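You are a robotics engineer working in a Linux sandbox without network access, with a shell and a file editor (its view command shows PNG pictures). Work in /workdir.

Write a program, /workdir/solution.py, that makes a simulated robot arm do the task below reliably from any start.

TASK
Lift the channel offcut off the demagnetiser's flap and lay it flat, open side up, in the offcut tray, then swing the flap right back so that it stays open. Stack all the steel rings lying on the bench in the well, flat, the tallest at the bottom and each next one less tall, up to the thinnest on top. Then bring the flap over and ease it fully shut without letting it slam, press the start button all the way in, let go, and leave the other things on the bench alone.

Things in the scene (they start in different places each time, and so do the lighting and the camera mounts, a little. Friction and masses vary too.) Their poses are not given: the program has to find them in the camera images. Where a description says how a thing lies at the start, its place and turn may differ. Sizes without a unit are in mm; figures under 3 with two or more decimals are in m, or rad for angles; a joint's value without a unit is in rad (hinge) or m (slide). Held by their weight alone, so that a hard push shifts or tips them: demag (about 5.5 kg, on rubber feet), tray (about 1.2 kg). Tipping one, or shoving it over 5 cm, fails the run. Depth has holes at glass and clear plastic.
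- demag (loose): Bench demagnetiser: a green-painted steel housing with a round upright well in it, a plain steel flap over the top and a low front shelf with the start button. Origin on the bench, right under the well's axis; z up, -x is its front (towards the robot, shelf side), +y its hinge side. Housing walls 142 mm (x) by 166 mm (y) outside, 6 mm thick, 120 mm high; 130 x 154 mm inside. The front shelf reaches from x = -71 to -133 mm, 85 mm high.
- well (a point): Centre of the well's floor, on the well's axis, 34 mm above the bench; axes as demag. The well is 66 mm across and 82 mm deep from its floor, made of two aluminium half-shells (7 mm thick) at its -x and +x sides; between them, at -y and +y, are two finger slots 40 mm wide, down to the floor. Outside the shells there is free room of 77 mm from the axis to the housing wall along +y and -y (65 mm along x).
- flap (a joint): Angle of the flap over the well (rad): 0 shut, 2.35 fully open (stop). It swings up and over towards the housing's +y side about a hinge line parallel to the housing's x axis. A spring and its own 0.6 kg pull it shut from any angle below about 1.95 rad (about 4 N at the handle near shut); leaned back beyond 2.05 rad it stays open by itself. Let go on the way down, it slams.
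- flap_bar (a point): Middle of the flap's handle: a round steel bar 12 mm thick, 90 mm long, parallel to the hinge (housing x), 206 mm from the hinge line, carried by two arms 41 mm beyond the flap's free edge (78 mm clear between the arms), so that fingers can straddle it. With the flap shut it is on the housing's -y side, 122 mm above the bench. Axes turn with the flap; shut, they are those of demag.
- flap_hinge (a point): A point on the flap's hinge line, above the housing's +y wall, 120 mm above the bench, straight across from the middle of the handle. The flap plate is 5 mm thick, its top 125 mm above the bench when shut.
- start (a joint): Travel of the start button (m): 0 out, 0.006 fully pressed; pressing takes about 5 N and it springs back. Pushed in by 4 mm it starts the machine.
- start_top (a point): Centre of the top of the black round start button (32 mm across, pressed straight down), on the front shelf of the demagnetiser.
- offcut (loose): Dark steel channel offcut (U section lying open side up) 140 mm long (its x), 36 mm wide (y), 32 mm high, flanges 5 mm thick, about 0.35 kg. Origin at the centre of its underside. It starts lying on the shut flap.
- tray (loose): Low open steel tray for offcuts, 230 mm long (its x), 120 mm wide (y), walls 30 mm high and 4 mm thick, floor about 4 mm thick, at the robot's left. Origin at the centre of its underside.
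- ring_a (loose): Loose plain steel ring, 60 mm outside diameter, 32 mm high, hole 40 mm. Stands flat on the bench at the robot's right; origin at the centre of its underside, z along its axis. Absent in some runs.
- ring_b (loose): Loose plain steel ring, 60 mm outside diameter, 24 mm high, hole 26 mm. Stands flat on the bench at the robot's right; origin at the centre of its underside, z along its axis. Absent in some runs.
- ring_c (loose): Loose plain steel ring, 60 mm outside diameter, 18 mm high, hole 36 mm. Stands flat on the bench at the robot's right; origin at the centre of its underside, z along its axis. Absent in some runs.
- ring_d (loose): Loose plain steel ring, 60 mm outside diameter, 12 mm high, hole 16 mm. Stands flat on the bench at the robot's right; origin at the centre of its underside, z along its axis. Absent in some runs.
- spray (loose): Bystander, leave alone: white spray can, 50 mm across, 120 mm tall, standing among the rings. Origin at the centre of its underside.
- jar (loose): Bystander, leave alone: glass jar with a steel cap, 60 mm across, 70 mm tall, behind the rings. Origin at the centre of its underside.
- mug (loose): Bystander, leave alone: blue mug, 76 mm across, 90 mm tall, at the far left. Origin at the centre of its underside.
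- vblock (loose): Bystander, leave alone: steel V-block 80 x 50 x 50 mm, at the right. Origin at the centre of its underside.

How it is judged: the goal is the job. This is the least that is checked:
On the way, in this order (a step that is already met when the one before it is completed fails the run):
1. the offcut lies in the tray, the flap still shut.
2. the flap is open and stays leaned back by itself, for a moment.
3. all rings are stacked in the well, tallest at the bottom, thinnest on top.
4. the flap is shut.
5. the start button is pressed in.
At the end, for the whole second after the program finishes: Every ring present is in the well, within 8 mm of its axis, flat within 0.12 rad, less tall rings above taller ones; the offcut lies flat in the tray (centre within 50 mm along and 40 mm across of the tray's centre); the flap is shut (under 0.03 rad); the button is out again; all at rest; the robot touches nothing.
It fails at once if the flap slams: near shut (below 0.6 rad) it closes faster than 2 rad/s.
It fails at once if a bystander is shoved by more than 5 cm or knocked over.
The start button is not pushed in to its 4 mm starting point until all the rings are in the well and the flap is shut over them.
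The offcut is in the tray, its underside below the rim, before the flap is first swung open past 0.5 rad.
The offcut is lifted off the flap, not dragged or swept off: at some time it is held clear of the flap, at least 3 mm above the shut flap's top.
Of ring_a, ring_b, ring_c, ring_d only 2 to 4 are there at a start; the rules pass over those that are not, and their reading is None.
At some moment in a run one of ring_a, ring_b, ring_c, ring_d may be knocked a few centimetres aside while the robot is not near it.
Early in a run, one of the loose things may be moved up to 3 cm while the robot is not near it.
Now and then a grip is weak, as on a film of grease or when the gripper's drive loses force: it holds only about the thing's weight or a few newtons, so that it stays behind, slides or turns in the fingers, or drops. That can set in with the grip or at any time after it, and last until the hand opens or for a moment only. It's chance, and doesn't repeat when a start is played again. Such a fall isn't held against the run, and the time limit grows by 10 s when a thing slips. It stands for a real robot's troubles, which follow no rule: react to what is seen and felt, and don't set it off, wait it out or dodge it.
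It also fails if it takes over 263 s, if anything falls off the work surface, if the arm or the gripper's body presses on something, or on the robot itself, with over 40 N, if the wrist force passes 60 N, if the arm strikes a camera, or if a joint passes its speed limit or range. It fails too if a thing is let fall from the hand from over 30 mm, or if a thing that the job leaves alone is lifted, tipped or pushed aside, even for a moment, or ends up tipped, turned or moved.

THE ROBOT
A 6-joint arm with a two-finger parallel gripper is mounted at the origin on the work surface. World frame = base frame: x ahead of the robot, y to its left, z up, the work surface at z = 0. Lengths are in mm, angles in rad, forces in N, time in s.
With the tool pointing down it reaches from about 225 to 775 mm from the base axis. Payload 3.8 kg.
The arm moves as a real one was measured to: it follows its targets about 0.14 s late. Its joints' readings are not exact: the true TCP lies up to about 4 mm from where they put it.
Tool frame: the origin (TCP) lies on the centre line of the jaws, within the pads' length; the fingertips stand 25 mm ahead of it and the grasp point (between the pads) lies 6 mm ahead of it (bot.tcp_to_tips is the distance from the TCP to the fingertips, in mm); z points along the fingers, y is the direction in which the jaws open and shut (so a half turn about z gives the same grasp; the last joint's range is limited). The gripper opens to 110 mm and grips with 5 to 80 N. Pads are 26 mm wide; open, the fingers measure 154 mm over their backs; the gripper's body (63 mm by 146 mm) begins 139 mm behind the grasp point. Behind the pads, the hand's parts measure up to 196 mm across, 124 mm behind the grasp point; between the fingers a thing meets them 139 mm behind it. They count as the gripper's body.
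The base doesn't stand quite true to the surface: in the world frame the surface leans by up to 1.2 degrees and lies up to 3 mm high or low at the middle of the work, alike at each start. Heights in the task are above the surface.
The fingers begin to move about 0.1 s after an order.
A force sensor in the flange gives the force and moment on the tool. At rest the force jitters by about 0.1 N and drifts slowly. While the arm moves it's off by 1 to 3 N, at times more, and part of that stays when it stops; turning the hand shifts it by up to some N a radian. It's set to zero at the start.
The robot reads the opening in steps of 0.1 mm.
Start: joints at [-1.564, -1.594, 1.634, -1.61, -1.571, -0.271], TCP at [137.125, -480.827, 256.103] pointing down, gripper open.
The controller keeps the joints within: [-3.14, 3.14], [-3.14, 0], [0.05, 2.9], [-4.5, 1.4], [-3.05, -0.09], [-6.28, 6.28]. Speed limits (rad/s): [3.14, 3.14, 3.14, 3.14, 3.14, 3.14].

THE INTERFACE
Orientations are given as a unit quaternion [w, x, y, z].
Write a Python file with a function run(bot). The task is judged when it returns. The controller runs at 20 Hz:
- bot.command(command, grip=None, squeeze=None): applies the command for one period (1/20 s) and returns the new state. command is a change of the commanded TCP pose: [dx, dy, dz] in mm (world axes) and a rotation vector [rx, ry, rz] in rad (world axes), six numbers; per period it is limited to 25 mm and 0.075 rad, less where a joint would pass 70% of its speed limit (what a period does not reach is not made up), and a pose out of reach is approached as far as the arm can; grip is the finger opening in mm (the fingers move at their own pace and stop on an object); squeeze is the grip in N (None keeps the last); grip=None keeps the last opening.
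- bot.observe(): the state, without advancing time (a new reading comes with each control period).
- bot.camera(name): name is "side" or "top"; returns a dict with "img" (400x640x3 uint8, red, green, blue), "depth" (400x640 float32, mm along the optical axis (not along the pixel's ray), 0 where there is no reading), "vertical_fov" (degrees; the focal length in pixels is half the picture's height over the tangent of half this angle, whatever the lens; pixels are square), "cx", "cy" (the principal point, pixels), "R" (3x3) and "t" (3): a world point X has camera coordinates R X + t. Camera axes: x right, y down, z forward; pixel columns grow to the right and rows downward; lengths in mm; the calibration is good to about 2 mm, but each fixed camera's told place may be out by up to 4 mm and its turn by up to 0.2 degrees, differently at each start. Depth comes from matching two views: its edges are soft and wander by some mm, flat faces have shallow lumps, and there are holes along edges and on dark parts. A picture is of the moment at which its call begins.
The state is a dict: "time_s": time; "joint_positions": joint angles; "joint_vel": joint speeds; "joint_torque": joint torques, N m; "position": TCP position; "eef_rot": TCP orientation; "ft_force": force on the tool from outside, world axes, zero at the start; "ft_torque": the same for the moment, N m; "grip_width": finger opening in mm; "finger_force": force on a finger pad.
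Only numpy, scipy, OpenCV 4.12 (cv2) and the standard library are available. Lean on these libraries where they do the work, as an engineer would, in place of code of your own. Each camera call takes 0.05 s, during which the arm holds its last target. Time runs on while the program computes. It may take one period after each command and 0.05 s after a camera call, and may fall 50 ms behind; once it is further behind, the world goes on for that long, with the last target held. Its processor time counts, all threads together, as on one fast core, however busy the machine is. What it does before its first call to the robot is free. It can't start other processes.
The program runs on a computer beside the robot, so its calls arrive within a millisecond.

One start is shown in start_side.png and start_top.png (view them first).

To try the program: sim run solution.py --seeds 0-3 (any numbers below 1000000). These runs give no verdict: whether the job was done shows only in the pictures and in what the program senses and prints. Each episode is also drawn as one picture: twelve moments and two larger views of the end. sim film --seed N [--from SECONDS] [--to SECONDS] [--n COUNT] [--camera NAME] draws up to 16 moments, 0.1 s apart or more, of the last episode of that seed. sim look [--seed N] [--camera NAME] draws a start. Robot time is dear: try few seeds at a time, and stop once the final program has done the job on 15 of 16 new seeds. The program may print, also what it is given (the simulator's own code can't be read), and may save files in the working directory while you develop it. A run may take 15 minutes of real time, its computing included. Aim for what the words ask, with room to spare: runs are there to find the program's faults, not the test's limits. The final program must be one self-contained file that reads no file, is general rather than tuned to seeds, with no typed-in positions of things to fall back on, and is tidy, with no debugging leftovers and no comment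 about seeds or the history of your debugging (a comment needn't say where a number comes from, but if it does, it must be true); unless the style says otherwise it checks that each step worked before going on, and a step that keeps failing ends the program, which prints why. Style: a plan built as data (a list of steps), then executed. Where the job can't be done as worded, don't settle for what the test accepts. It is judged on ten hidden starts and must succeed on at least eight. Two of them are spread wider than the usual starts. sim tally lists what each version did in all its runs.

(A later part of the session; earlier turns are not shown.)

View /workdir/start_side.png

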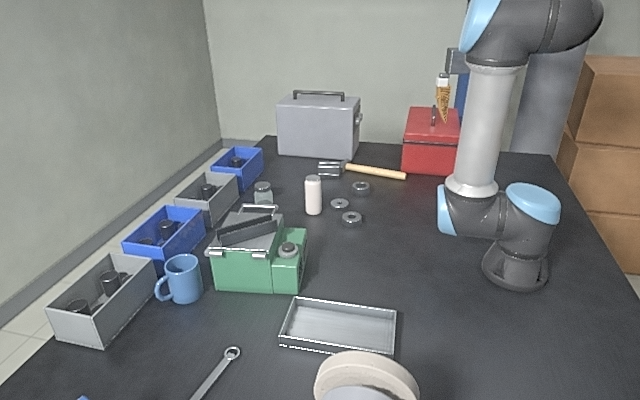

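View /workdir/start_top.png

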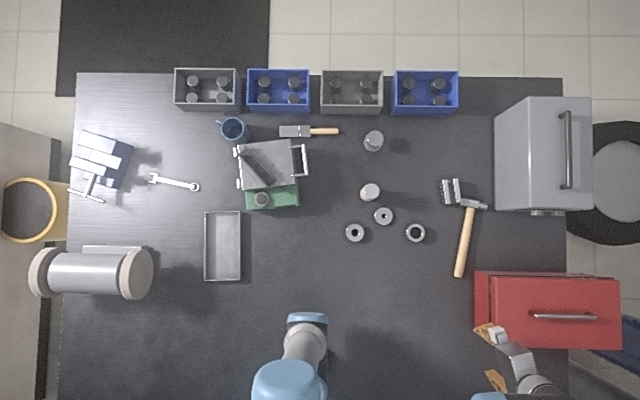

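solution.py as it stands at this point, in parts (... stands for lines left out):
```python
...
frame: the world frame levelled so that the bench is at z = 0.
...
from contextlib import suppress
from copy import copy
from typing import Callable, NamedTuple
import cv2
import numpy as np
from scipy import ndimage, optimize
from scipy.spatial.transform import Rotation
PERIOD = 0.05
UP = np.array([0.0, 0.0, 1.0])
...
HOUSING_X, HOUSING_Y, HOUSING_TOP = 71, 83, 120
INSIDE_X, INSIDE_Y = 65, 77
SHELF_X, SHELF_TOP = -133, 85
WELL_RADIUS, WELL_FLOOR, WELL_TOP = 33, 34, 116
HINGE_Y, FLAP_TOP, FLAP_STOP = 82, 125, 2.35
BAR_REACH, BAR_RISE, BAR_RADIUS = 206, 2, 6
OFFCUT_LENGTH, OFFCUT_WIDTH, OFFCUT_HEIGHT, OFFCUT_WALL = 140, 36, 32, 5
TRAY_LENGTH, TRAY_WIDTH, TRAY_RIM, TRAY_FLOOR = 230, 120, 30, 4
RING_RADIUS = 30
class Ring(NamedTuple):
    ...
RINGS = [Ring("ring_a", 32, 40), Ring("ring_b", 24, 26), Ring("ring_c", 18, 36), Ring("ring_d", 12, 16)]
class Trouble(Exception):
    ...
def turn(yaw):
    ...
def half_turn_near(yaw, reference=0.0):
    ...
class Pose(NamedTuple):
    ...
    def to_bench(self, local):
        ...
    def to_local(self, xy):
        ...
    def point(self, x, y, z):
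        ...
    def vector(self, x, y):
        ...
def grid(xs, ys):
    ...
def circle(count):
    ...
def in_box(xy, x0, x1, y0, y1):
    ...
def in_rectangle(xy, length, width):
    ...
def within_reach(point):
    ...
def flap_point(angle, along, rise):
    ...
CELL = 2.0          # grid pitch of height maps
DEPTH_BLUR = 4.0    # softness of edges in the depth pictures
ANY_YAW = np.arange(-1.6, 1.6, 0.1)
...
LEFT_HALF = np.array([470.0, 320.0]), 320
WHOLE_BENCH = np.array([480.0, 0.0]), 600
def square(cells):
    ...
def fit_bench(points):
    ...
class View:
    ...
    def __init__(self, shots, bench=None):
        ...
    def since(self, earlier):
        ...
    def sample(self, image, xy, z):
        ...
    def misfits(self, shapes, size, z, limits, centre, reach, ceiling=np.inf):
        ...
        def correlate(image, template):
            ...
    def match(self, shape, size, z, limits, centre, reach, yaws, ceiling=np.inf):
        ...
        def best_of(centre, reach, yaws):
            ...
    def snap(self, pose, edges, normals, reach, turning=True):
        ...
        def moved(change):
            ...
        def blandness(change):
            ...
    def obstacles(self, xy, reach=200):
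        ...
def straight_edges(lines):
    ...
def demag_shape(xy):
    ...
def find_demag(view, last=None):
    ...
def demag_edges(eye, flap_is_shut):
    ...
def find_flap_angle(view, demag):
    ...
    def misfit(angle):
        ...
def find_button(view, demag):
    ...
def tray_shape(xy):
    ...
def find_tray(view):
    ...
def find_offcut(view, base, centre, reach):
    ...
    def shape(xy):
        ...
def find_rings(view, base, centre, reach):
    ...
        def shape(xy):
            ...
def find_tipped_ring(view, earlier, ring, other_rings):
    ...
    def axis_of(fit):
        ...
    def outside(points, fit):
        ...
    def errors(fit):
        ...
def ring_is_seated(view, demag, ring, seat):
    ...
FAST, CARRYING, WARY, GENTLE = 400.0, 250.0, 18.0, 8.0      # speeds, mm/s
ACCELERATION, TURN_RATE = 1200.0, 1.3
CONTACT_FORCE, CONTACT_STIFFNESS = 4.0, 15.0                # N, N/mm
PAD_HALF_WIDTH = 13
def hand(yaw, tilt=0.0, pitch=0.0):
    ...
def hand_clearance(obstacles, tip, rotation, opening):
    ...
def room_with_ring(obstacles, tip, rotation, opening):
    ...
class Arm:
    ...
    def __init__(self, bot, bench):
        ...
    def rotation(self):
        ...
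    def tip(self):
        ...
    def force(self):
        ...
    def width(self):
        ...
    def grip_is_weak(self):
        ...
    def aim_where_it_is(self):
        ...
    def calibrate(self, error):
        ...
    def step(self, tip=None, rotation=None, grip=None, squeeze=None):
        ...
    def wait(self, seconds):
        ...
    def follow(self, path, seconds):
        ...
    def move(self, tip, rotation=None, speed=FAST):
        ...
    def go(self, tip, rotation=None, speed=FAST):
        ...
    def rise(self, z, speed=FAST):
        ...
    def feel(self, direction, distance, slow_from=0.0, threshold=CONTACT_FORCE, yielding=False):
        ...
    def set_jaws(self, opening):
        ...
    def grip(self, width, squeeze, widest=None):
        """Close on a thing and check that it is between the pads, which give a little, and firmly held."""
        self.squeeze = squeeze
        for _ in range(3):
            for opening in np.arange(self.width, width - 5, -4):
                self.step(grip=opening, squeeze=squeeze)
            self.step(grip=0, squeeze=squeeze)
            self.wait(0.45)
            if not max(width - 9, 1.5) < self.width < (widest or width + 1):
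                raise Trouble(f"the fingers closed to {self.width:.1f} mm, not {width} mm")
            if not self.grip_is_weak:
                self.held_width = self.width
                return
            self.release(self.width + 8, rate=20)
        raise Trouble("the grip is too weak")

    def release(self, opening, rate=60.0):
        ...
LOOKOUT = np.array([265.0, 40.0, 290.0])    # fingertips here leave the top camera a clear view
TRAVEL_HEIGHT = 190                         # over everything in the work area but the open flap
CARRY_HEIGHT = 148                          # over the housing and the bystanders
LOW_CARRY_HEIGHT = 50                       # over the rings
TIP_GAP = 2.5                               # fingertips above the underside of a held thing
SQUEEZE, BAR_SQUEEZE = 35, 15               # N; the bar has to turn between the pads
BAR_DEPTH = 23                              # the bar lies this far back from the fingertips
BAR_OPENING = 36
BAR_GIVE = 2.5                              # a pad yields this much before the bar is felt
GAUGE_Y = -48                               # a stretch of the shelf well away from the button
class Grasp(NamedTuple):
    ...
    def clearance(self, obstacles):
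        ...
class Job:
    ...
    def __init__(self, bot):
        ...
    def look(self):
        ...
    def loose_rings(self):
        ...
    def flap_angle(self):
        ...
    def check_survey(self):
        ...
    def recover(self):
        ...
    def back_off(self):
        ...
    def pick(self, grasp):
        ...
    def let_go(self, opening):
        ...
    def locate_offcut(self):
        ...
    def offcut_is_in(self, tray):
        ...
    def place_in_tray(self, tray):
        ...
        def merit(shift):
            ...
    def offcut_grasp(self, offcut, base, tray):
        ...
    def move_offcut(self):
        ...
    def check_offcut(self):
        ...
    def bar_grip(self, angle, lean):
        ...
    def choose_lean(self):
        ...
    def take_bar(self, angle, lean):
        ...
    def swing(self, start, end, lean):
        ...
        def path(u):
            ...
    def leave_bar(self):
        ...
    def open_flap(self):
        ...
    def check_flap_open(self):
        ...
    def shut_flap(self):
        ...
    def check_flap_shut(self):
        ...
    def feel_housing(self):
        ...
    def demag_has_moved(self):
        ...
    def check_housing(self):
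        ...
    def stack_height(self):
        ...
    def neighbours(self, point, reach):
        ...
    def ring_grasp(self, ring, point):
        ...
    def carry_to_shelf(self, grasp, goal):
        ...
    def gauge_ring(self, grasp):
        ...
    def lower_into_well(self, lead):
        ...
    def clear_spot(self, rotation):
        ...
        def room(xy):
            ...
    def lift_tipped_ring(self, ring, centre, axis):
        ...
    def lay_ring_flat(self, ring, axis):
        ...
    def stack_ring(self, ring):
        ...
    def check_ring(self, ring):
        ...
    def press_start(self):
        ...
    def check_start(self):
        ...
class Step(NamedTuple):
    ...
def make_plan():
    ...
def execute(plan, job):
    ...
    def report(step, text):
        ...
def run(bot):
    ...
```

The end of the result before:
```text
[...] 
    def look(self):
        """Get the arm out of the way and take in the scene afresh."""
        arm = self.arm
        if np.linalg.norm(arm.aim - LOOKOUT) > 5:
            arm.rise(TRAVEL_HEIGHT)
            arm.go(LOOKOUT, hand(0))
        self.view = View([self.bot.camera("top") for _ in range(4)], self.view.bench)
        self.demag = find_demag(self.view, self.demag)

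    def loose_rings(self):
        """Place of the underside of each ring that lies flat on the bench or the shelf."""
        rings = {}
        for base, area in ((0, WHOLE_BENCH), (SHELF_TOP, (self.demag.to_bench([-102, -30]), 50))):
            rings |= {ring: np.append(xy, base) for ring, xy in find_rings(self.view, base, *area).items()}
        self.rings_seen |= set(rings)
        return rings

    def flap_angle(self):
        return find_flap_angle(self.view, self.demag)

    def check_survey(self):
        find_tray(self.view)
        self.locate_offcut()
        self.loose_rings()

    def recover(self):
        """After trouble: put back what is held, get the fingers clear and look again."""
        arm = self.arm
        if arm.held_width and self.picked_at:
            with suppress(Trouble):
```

```bash
cd /workdir; cat solution.py devhook.py inject.py > inj.py; cat >> inj.py <<'E'
DROPS=[(57,lambda p,g:-45<p[0]<0 and abs(p[1])<30 and len(_jobs[0].stack)==1)]
_n={'o':0,'t':0,'r':0}
_lo,_pt,_rg,_grip=Job.locate_offcut,Job.place_in_tray,Job.ring_grasp,Arm.grip
def lo(self):
    p,b=_lo(self);_n['o']+=1
    return (Pose(p.to_bench([0,28]),p.yaw) if _n['o']==2 else p),b
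def pt(self,t):
    p=_pt(self,t);_n['t']+=1
    return Pose(p.to_bench([0,30]),p.yaw) if _n['t']==2 else p
def rg(self,ring,point):
    g=_rg(self,ring,point);_n['r']+=1
    return g._replace(point=g.point+Pose(0,g.yaw).vector(8,0)) if _n['r']==1 else g
def gr(self,*a,**k):
    _grip(self,*a,**k);print('   grip',round(self.state['time_s'],1),round(self.width,1))
Job.locate_offcut,Job.place_in_tray,Job.ring_grasp,Arm.grip=lo,pt,rg,gr
E
sim run inj.py --seeds 1,10 2>&1
```

```text
seed 1: ran (201.92 s, 3.38 s of it while the program computed)
  peaks (forces smoothed over 0.04 s; joint_speed as a share of its limit): {'wrist_N': 14.61, 'joint_speed': 0.6}
  printed:
    data/run_509801393
      3.4 s  survey the bench: done
     12.1 s  lay the offcut in the tray: the fingers closed to 0.4 mm, not 5 mm
       grip 24.9 33.9
     35.3 s  lay the offcut in the tray: done
       grip 44.6 8.6
     55.0 s  open the flap: done
     72.8 s  find the well by touch: done
       grip 80.1 55.6
       grip 91.7 56.2
    103.8 s  stack ring_a: done
    103.8 s  stack ring_b: not there
    103.8 s  stack ring_c: not there
       grip 110.7 53.4
    INJECT 118.9417 [-40.45 -18.05 130.51]
    119.4 s  stack ring_d: it slipped out of the fingers
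       grip 130.5 53.6
       grip 152.7 53.8
    169.3 s  stack ring_d: done
       grip 178.9 8.5
    191.2 s  shut the flap: done
    200.2 s  press start: done
    Finished.
seed 10: ran (195.21 s, 3.51 s of it while the program computed)
  peaks (forces smoothed over 0.04 s; joint_speed as a share of its limit): {'wrist_N': 15.49, 'joint_speed': 0.56}
  printed:
    data/run_152472209
      3.4 s  survey the bench: done
     11.8 s  lay the offcut in the tray: the fingers closed to 0.4 mm, not 5 mm
       grip 22.7 34.0
     33.6 s  lay the offcut in the tray: done
       grip 42.3 9.4
     52.6 s  open the flap: done
     68.8 s  find the well by touch: done
       grip 76.4 56.4
     97.0 s  stack ring_a: done
     97.0 s  stack ring_b: not there
       grip 104.0 57.0
    INJECT 112.7833 [-40.29 -18.22 130.63]
    113.2 s  stack ring_c: it slipped out of the fingers
       grip 123.8 56.2
       grip 146.4 56.4
    162.9 s  stack ring_c: done
    162.9 s  stack ring_d: not there
       grip 172.7 9.4
    184.8 s  shut the flap: done
    193.5 s  press start: done
    Finished.
seed 1 drawn, picture: /workdir/pics/film_27_1.png
seed 10 drawn, picture: /workdir/pics/film_27_10.png
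2 run
```

```bash
cd /workdir; sed -i 's/max(width - 9, 1.5)/max(width - 11, 1.5)/' solution.py; sim run solution.py --seeds 100-103
```

```text
seed 100: ran (140.06 s, 2.56 s of it while the program computed)
  peaks (forces smoothed over 0.04 s; joint_speed as a share of its limit): {'wrist_N': 23.37, 'joint_speed': 0.57}
  printed:
      3.4 s  survey the bench: done
     22.2 s  lay the offcut in the tray: done
     40.4 s  open the flap: done
     56.5 s  find the well by touch: done
     84.0 s  stack ring_a: done
     84.0 s  stack ring_b: not there
     84.0 s  stack ring_c: not there
    108.0 s  stack ring_d: done
    129.7 s  shut the flap: done
    138.5 s  press start: done
    Finished.
seed 101: ran (180.76 s, 2.31 s of it while the program computed)
  peaks (forces smoothed over 0.04 s; joint_speed as a share of its limit): {'wrist_N': 17.41, 'joint_speed': 0.57}
  printed:
      3.4 s  survey the bench: done
     22.1 s  lay the offcut in the tray: done
     40.9 s  open the flap: done
     57.0 s  find the well by touch: done
     82.7 s  stack ring_a: done
    107.4 s  stack ring_b: done
    128.6 s  stack ring_c: done
    149.7 s  stack ring_d: done
    170.9 s  shut the flap: done
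    179.3 s  press start: done
    Finished.
seed 102: ran (184.43 s, 2.28 s of it while the program computed)
  peaks (forces smoothed over 0.04 s; joint_speed as a share of its limit): {'wrist_N': 16.7, 'joint_speed': 0.56}
  printed:
      3.4 s  survey the bench: done
     22.3 s  lay the offcut in the tray: done
     41.2 s  open the flap: done
     57.1 s  find the well by touch: done
     84.8 s  stack ring_a: done
    110.4 s  stack ring_b: done
    133.7 s  stack ring_c: done
    153.2 s  stack ring_d: done
    174.5 s  shut the flap: done
    182.9 s  press start: done
    Finished.
seed 103: ran (161.37 s, 2.02 s of it while the program computed)
  peaks (forces smoothed over 0.04 s; joint_speed as a share of its limit): {'wrist_N': 18.48, 'joint_speed': 0.56}
  printed:
      3.4 s  survey the bench: done
     21.4 s  lay the offcut in the tray: done
     40.9 s  open the flap: done
     56.6 s  find the well by touch: done
     84.6 s  stack ring_a: done
    109.1 s  stack ring_b: done
    109.1 s  stack ring_c: not there
    129.8 s  stack ring_d: done
    151.5 s  shut the flap: done
    159.9 s  press start: done
    Finished.
seed 100 drawn, picture: /workdir/pics/film_31_100.png
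seed 101 drawn, picture: /workdir/pics/film_31_101.png
seed 102 drawn, picture: /workdir/pics/film_31_102.png
seed 103 drawn, picture: /workdir/pics/film_31_103.png
4 run
```

View /workdir/pics/film_31_101.png

```bash
cd /workdir; sim film --seed 101 --from 164.5 --to 168.5 --n 12; sim run solution.py --seeds 104-107 | grep -v 'survey\|not there'
```

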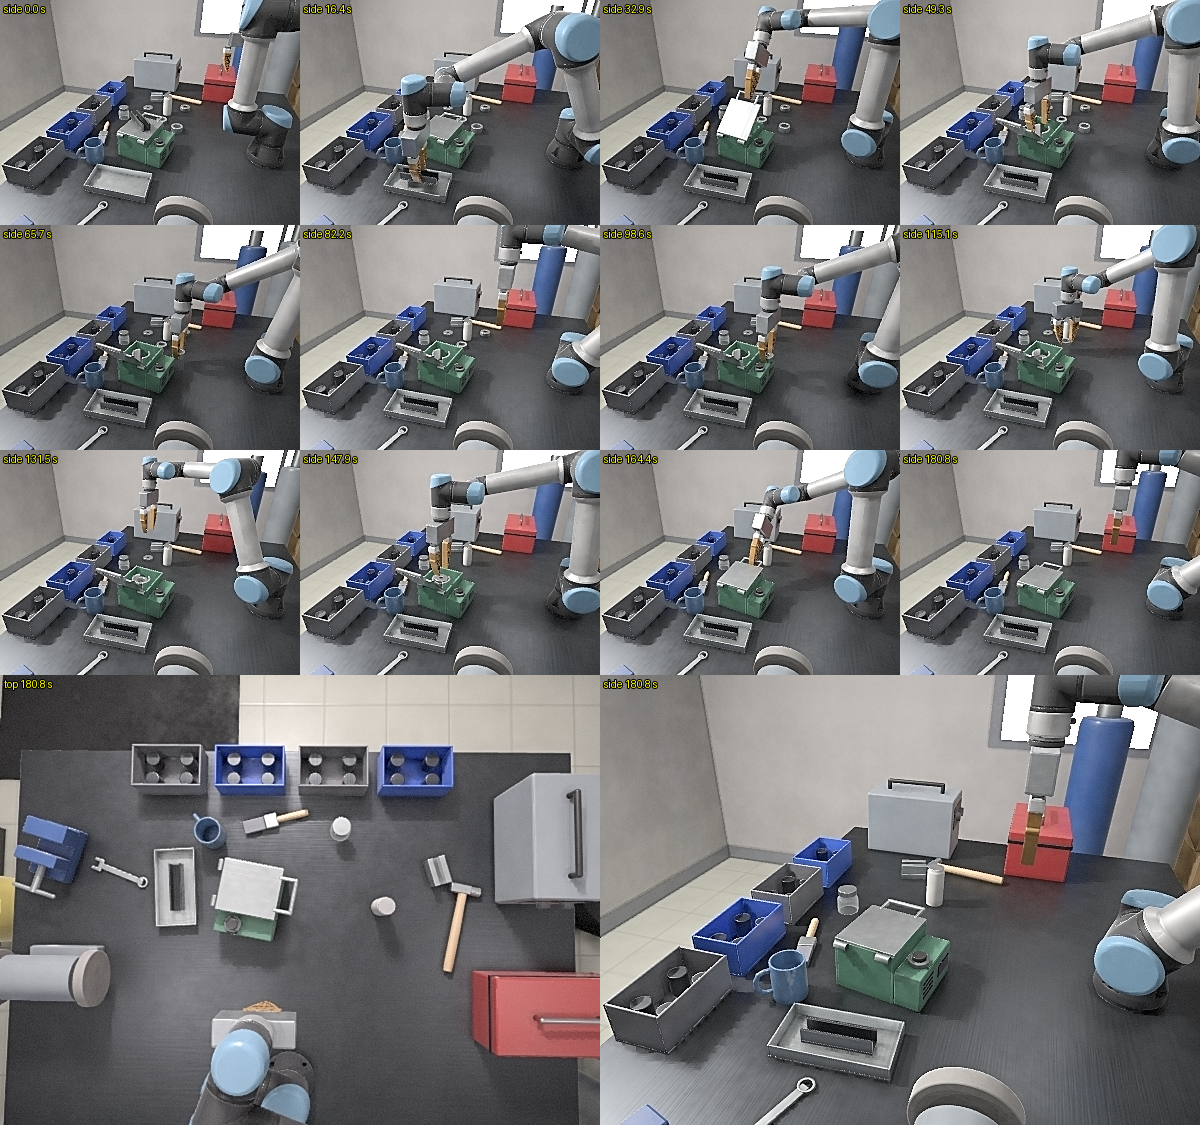

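```text
picture: /workdir/pics/part_2_101.png
seed 104: ran (162.08 s, 2.43 s of it while the program computed)
  peaks (forces smoothed over 0.04 s; joint_speed as a share of its limit): {'wrist_N': 17.5, 'joint_speed': 0.57}
  printed:
     21.8 s  lay the offcut in the tray: done
     40.6 s  open the flap: done
     57.2 s  find the well by touch: done
     83.2 s  stack ring_b: done
    107.1 s  stack ring_c: done
    130.7 s  stack ring_d: done
    152.3 s  shut the flap: done
    160.6 s  press start: done
    Finished.
seed 105: ran (142.96 s, 2.36 s of it while the program computed)
  peaks (forces smoothed over 0.04 s; joint_speed as a share of its limit): {'wrist_N': 14.16, 'joint_speed': 0.56}
  printed:
     22.9 s  lay the offcut in the tray: done
     42.6 s  open the flap: done
     58.7 s  find the well by touch: done
     84.1 s  stack ring_b: done
    110.4 s  stack ring_c: done
    132.5 s  shut the flap: done
    141.3 s  press start: done
    Finished.
seed 106: ran (182.78 s, 2.58 s of it while the program computed)
  peaks (forces smoothed over 0.04 s; joint_speed as a share of its limit): {'wrist_N': 16.07, 'joint_speed': 0.56}
  printed:
     22.3 s  lay the offcut in the tray: done
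     40.9 s  open the flap: done
     56.9 s  find the well by touch: done
     84.6 s  stack ring_a: done
    108.0 s  stack ring_b: done
    129.7 s  stack ring_c: done
    151.1 s  stack ring_d: done
    172.4 s  shut the flap: done
    181.2 s  press start: done
    Finished.
seed 107: ran (182.82 s, 2.22 s of it while the program computed)
  peaks (forces smoothed over 0.04 s; joint_speed as a share of its limit): {'wrist_N': 15.66, 'joint_speed': 0.57}
  printed:
     21.6 s  lay the offcut in the tray: done
     40.0 s  open the flap: done
     56.0 s  find the well by touch: done
     83.5 s  stack ring_a: done
    109.1 s  stack ring_b: done
    131.2 s  stack ring_c: done
    151.4 s  stack ring_d: done
    172.7 s  shut the flap: done
    181.3 s  press start: done
    Finished.
seed 104 drawn, picture: /workdir/pics/film_35_104.png
seed 105 drawn, picture: /workdir/pics/film_35_105.png
seed 106 drawn, picture: /workdir/pics/film_35_106.png
seed 107 drawn, picture: /workdir/pics/film_35_107.png
4 run
```

View /workdir/pics/part_2_101.png

```bash
cd /workdir; sim run solution.py --seeds 108-111 | grep -v 'survey\|not there'
```

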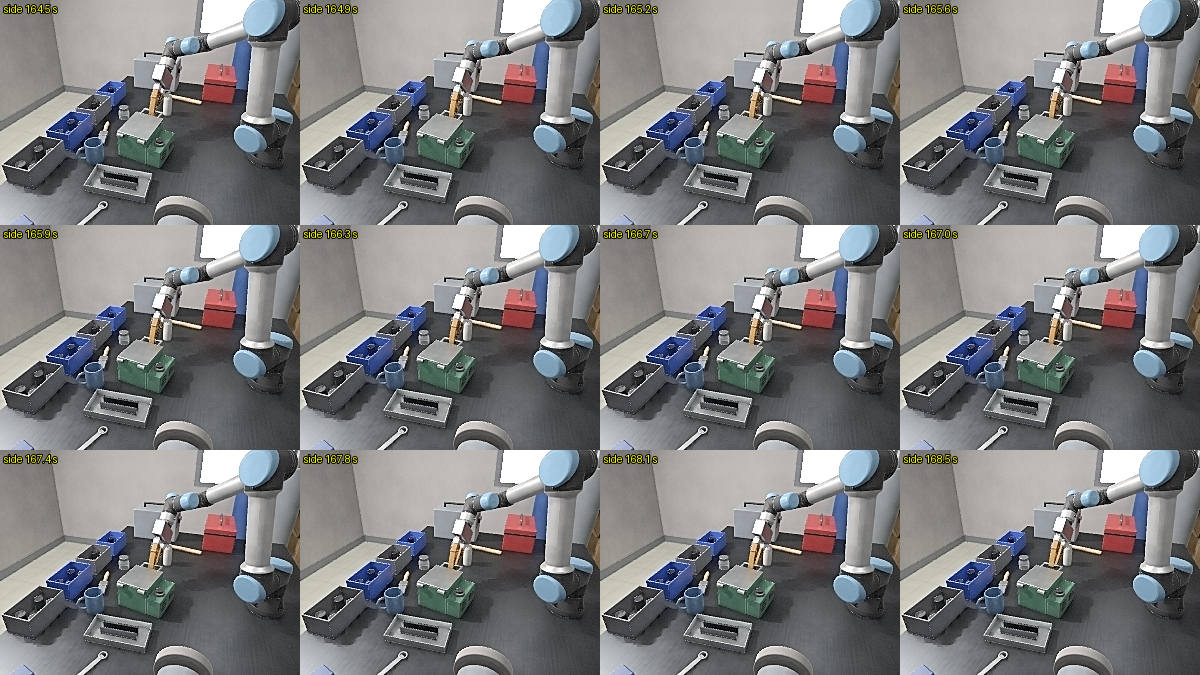

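```text
seed 108: ran (181.94 s, 2.74 s of it while the program computed)
  peaks (forces smoothed over 0.04 s; joint_speed as a share of its limit): {'wrist_N': 15.21, 'joint_speed': 0.57}
  printed:
     22.9 s  lay the offcut in the tray: done
     41.6 s  open the flap: done
     57.7 s  find the well by touch: done
     83.4 s  stack ring_a: done
    107.5 s  stack ring_b: done
    129.8 s  stack ring_c: done
    150.8 s  stack ring_d: done
    171.9 s  shut the flap: done
    180.4 s  press start: done
    Finished.
seed 109: ran (140.12 s, 2.17 s of it while the program computed)
  peaks (forces smoothed over 0.04 s; joint_speed as a share of its limit): {'wrist_N': 21.37, 'joint_speed': 0.57}
  printed:
     21.1 s  lay the offcut in the tray: done
     39.8 s  open the flap: done
     56.2 s  find the well by touch: done
     83.1 s  stack ring_a: done
    108.0 s  stack ring_b: done
    130.0 s  shut the flap: done
    138.6 s  press start: done
    Finished.
seed 110: ran (143.21 s, 2.16 s of it while the program computed)
  peaks (forces smoothed over 0.04 s; joint_speed as a share of its limit): {'wrist_N': 16.88, 'joint_speed': 0.57}
  printed:
     21.8 s  lay the offcut in the tray: done
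     40.7 s  open the flap: done
     58.0 s  find the well by touch: done
     85.9 s  stack ring_b: done
    110.2 s  stack ring_c: done
    132.4 s  shut the flap: done
    141.7 s  press start: done
    Finished.
seed 111: ran (144.68 s, 2.13 s of it while the program computed)
  peaks (forces smoothed over 0.04 s; joint_speed as a share of its limit): {'wrist_N': 23.1, 'joint_speed': 0.57}
  printed:
     22.6 s  lay the offcut in the tray: done
     41.3 s  open the flap: done
     57.7 s  find the well by touch: done
     86.8 s  stack ring_a: done
    111.5 s  stack ring_c: done
    133.8 s  shut the flap: done
    143.1 s  press start: done
    Finished.
seed 108 drawn, picture: /workdir/pics/film_39_108.png
seed 109 drawn, picture: /workdir/pics/film_39_109.png
seed 110 drawn, picture: /workdir/pics/film_39_110.png
seed 111 drawn, picture: /workdir/pics/film_39_111.png
4 run
```

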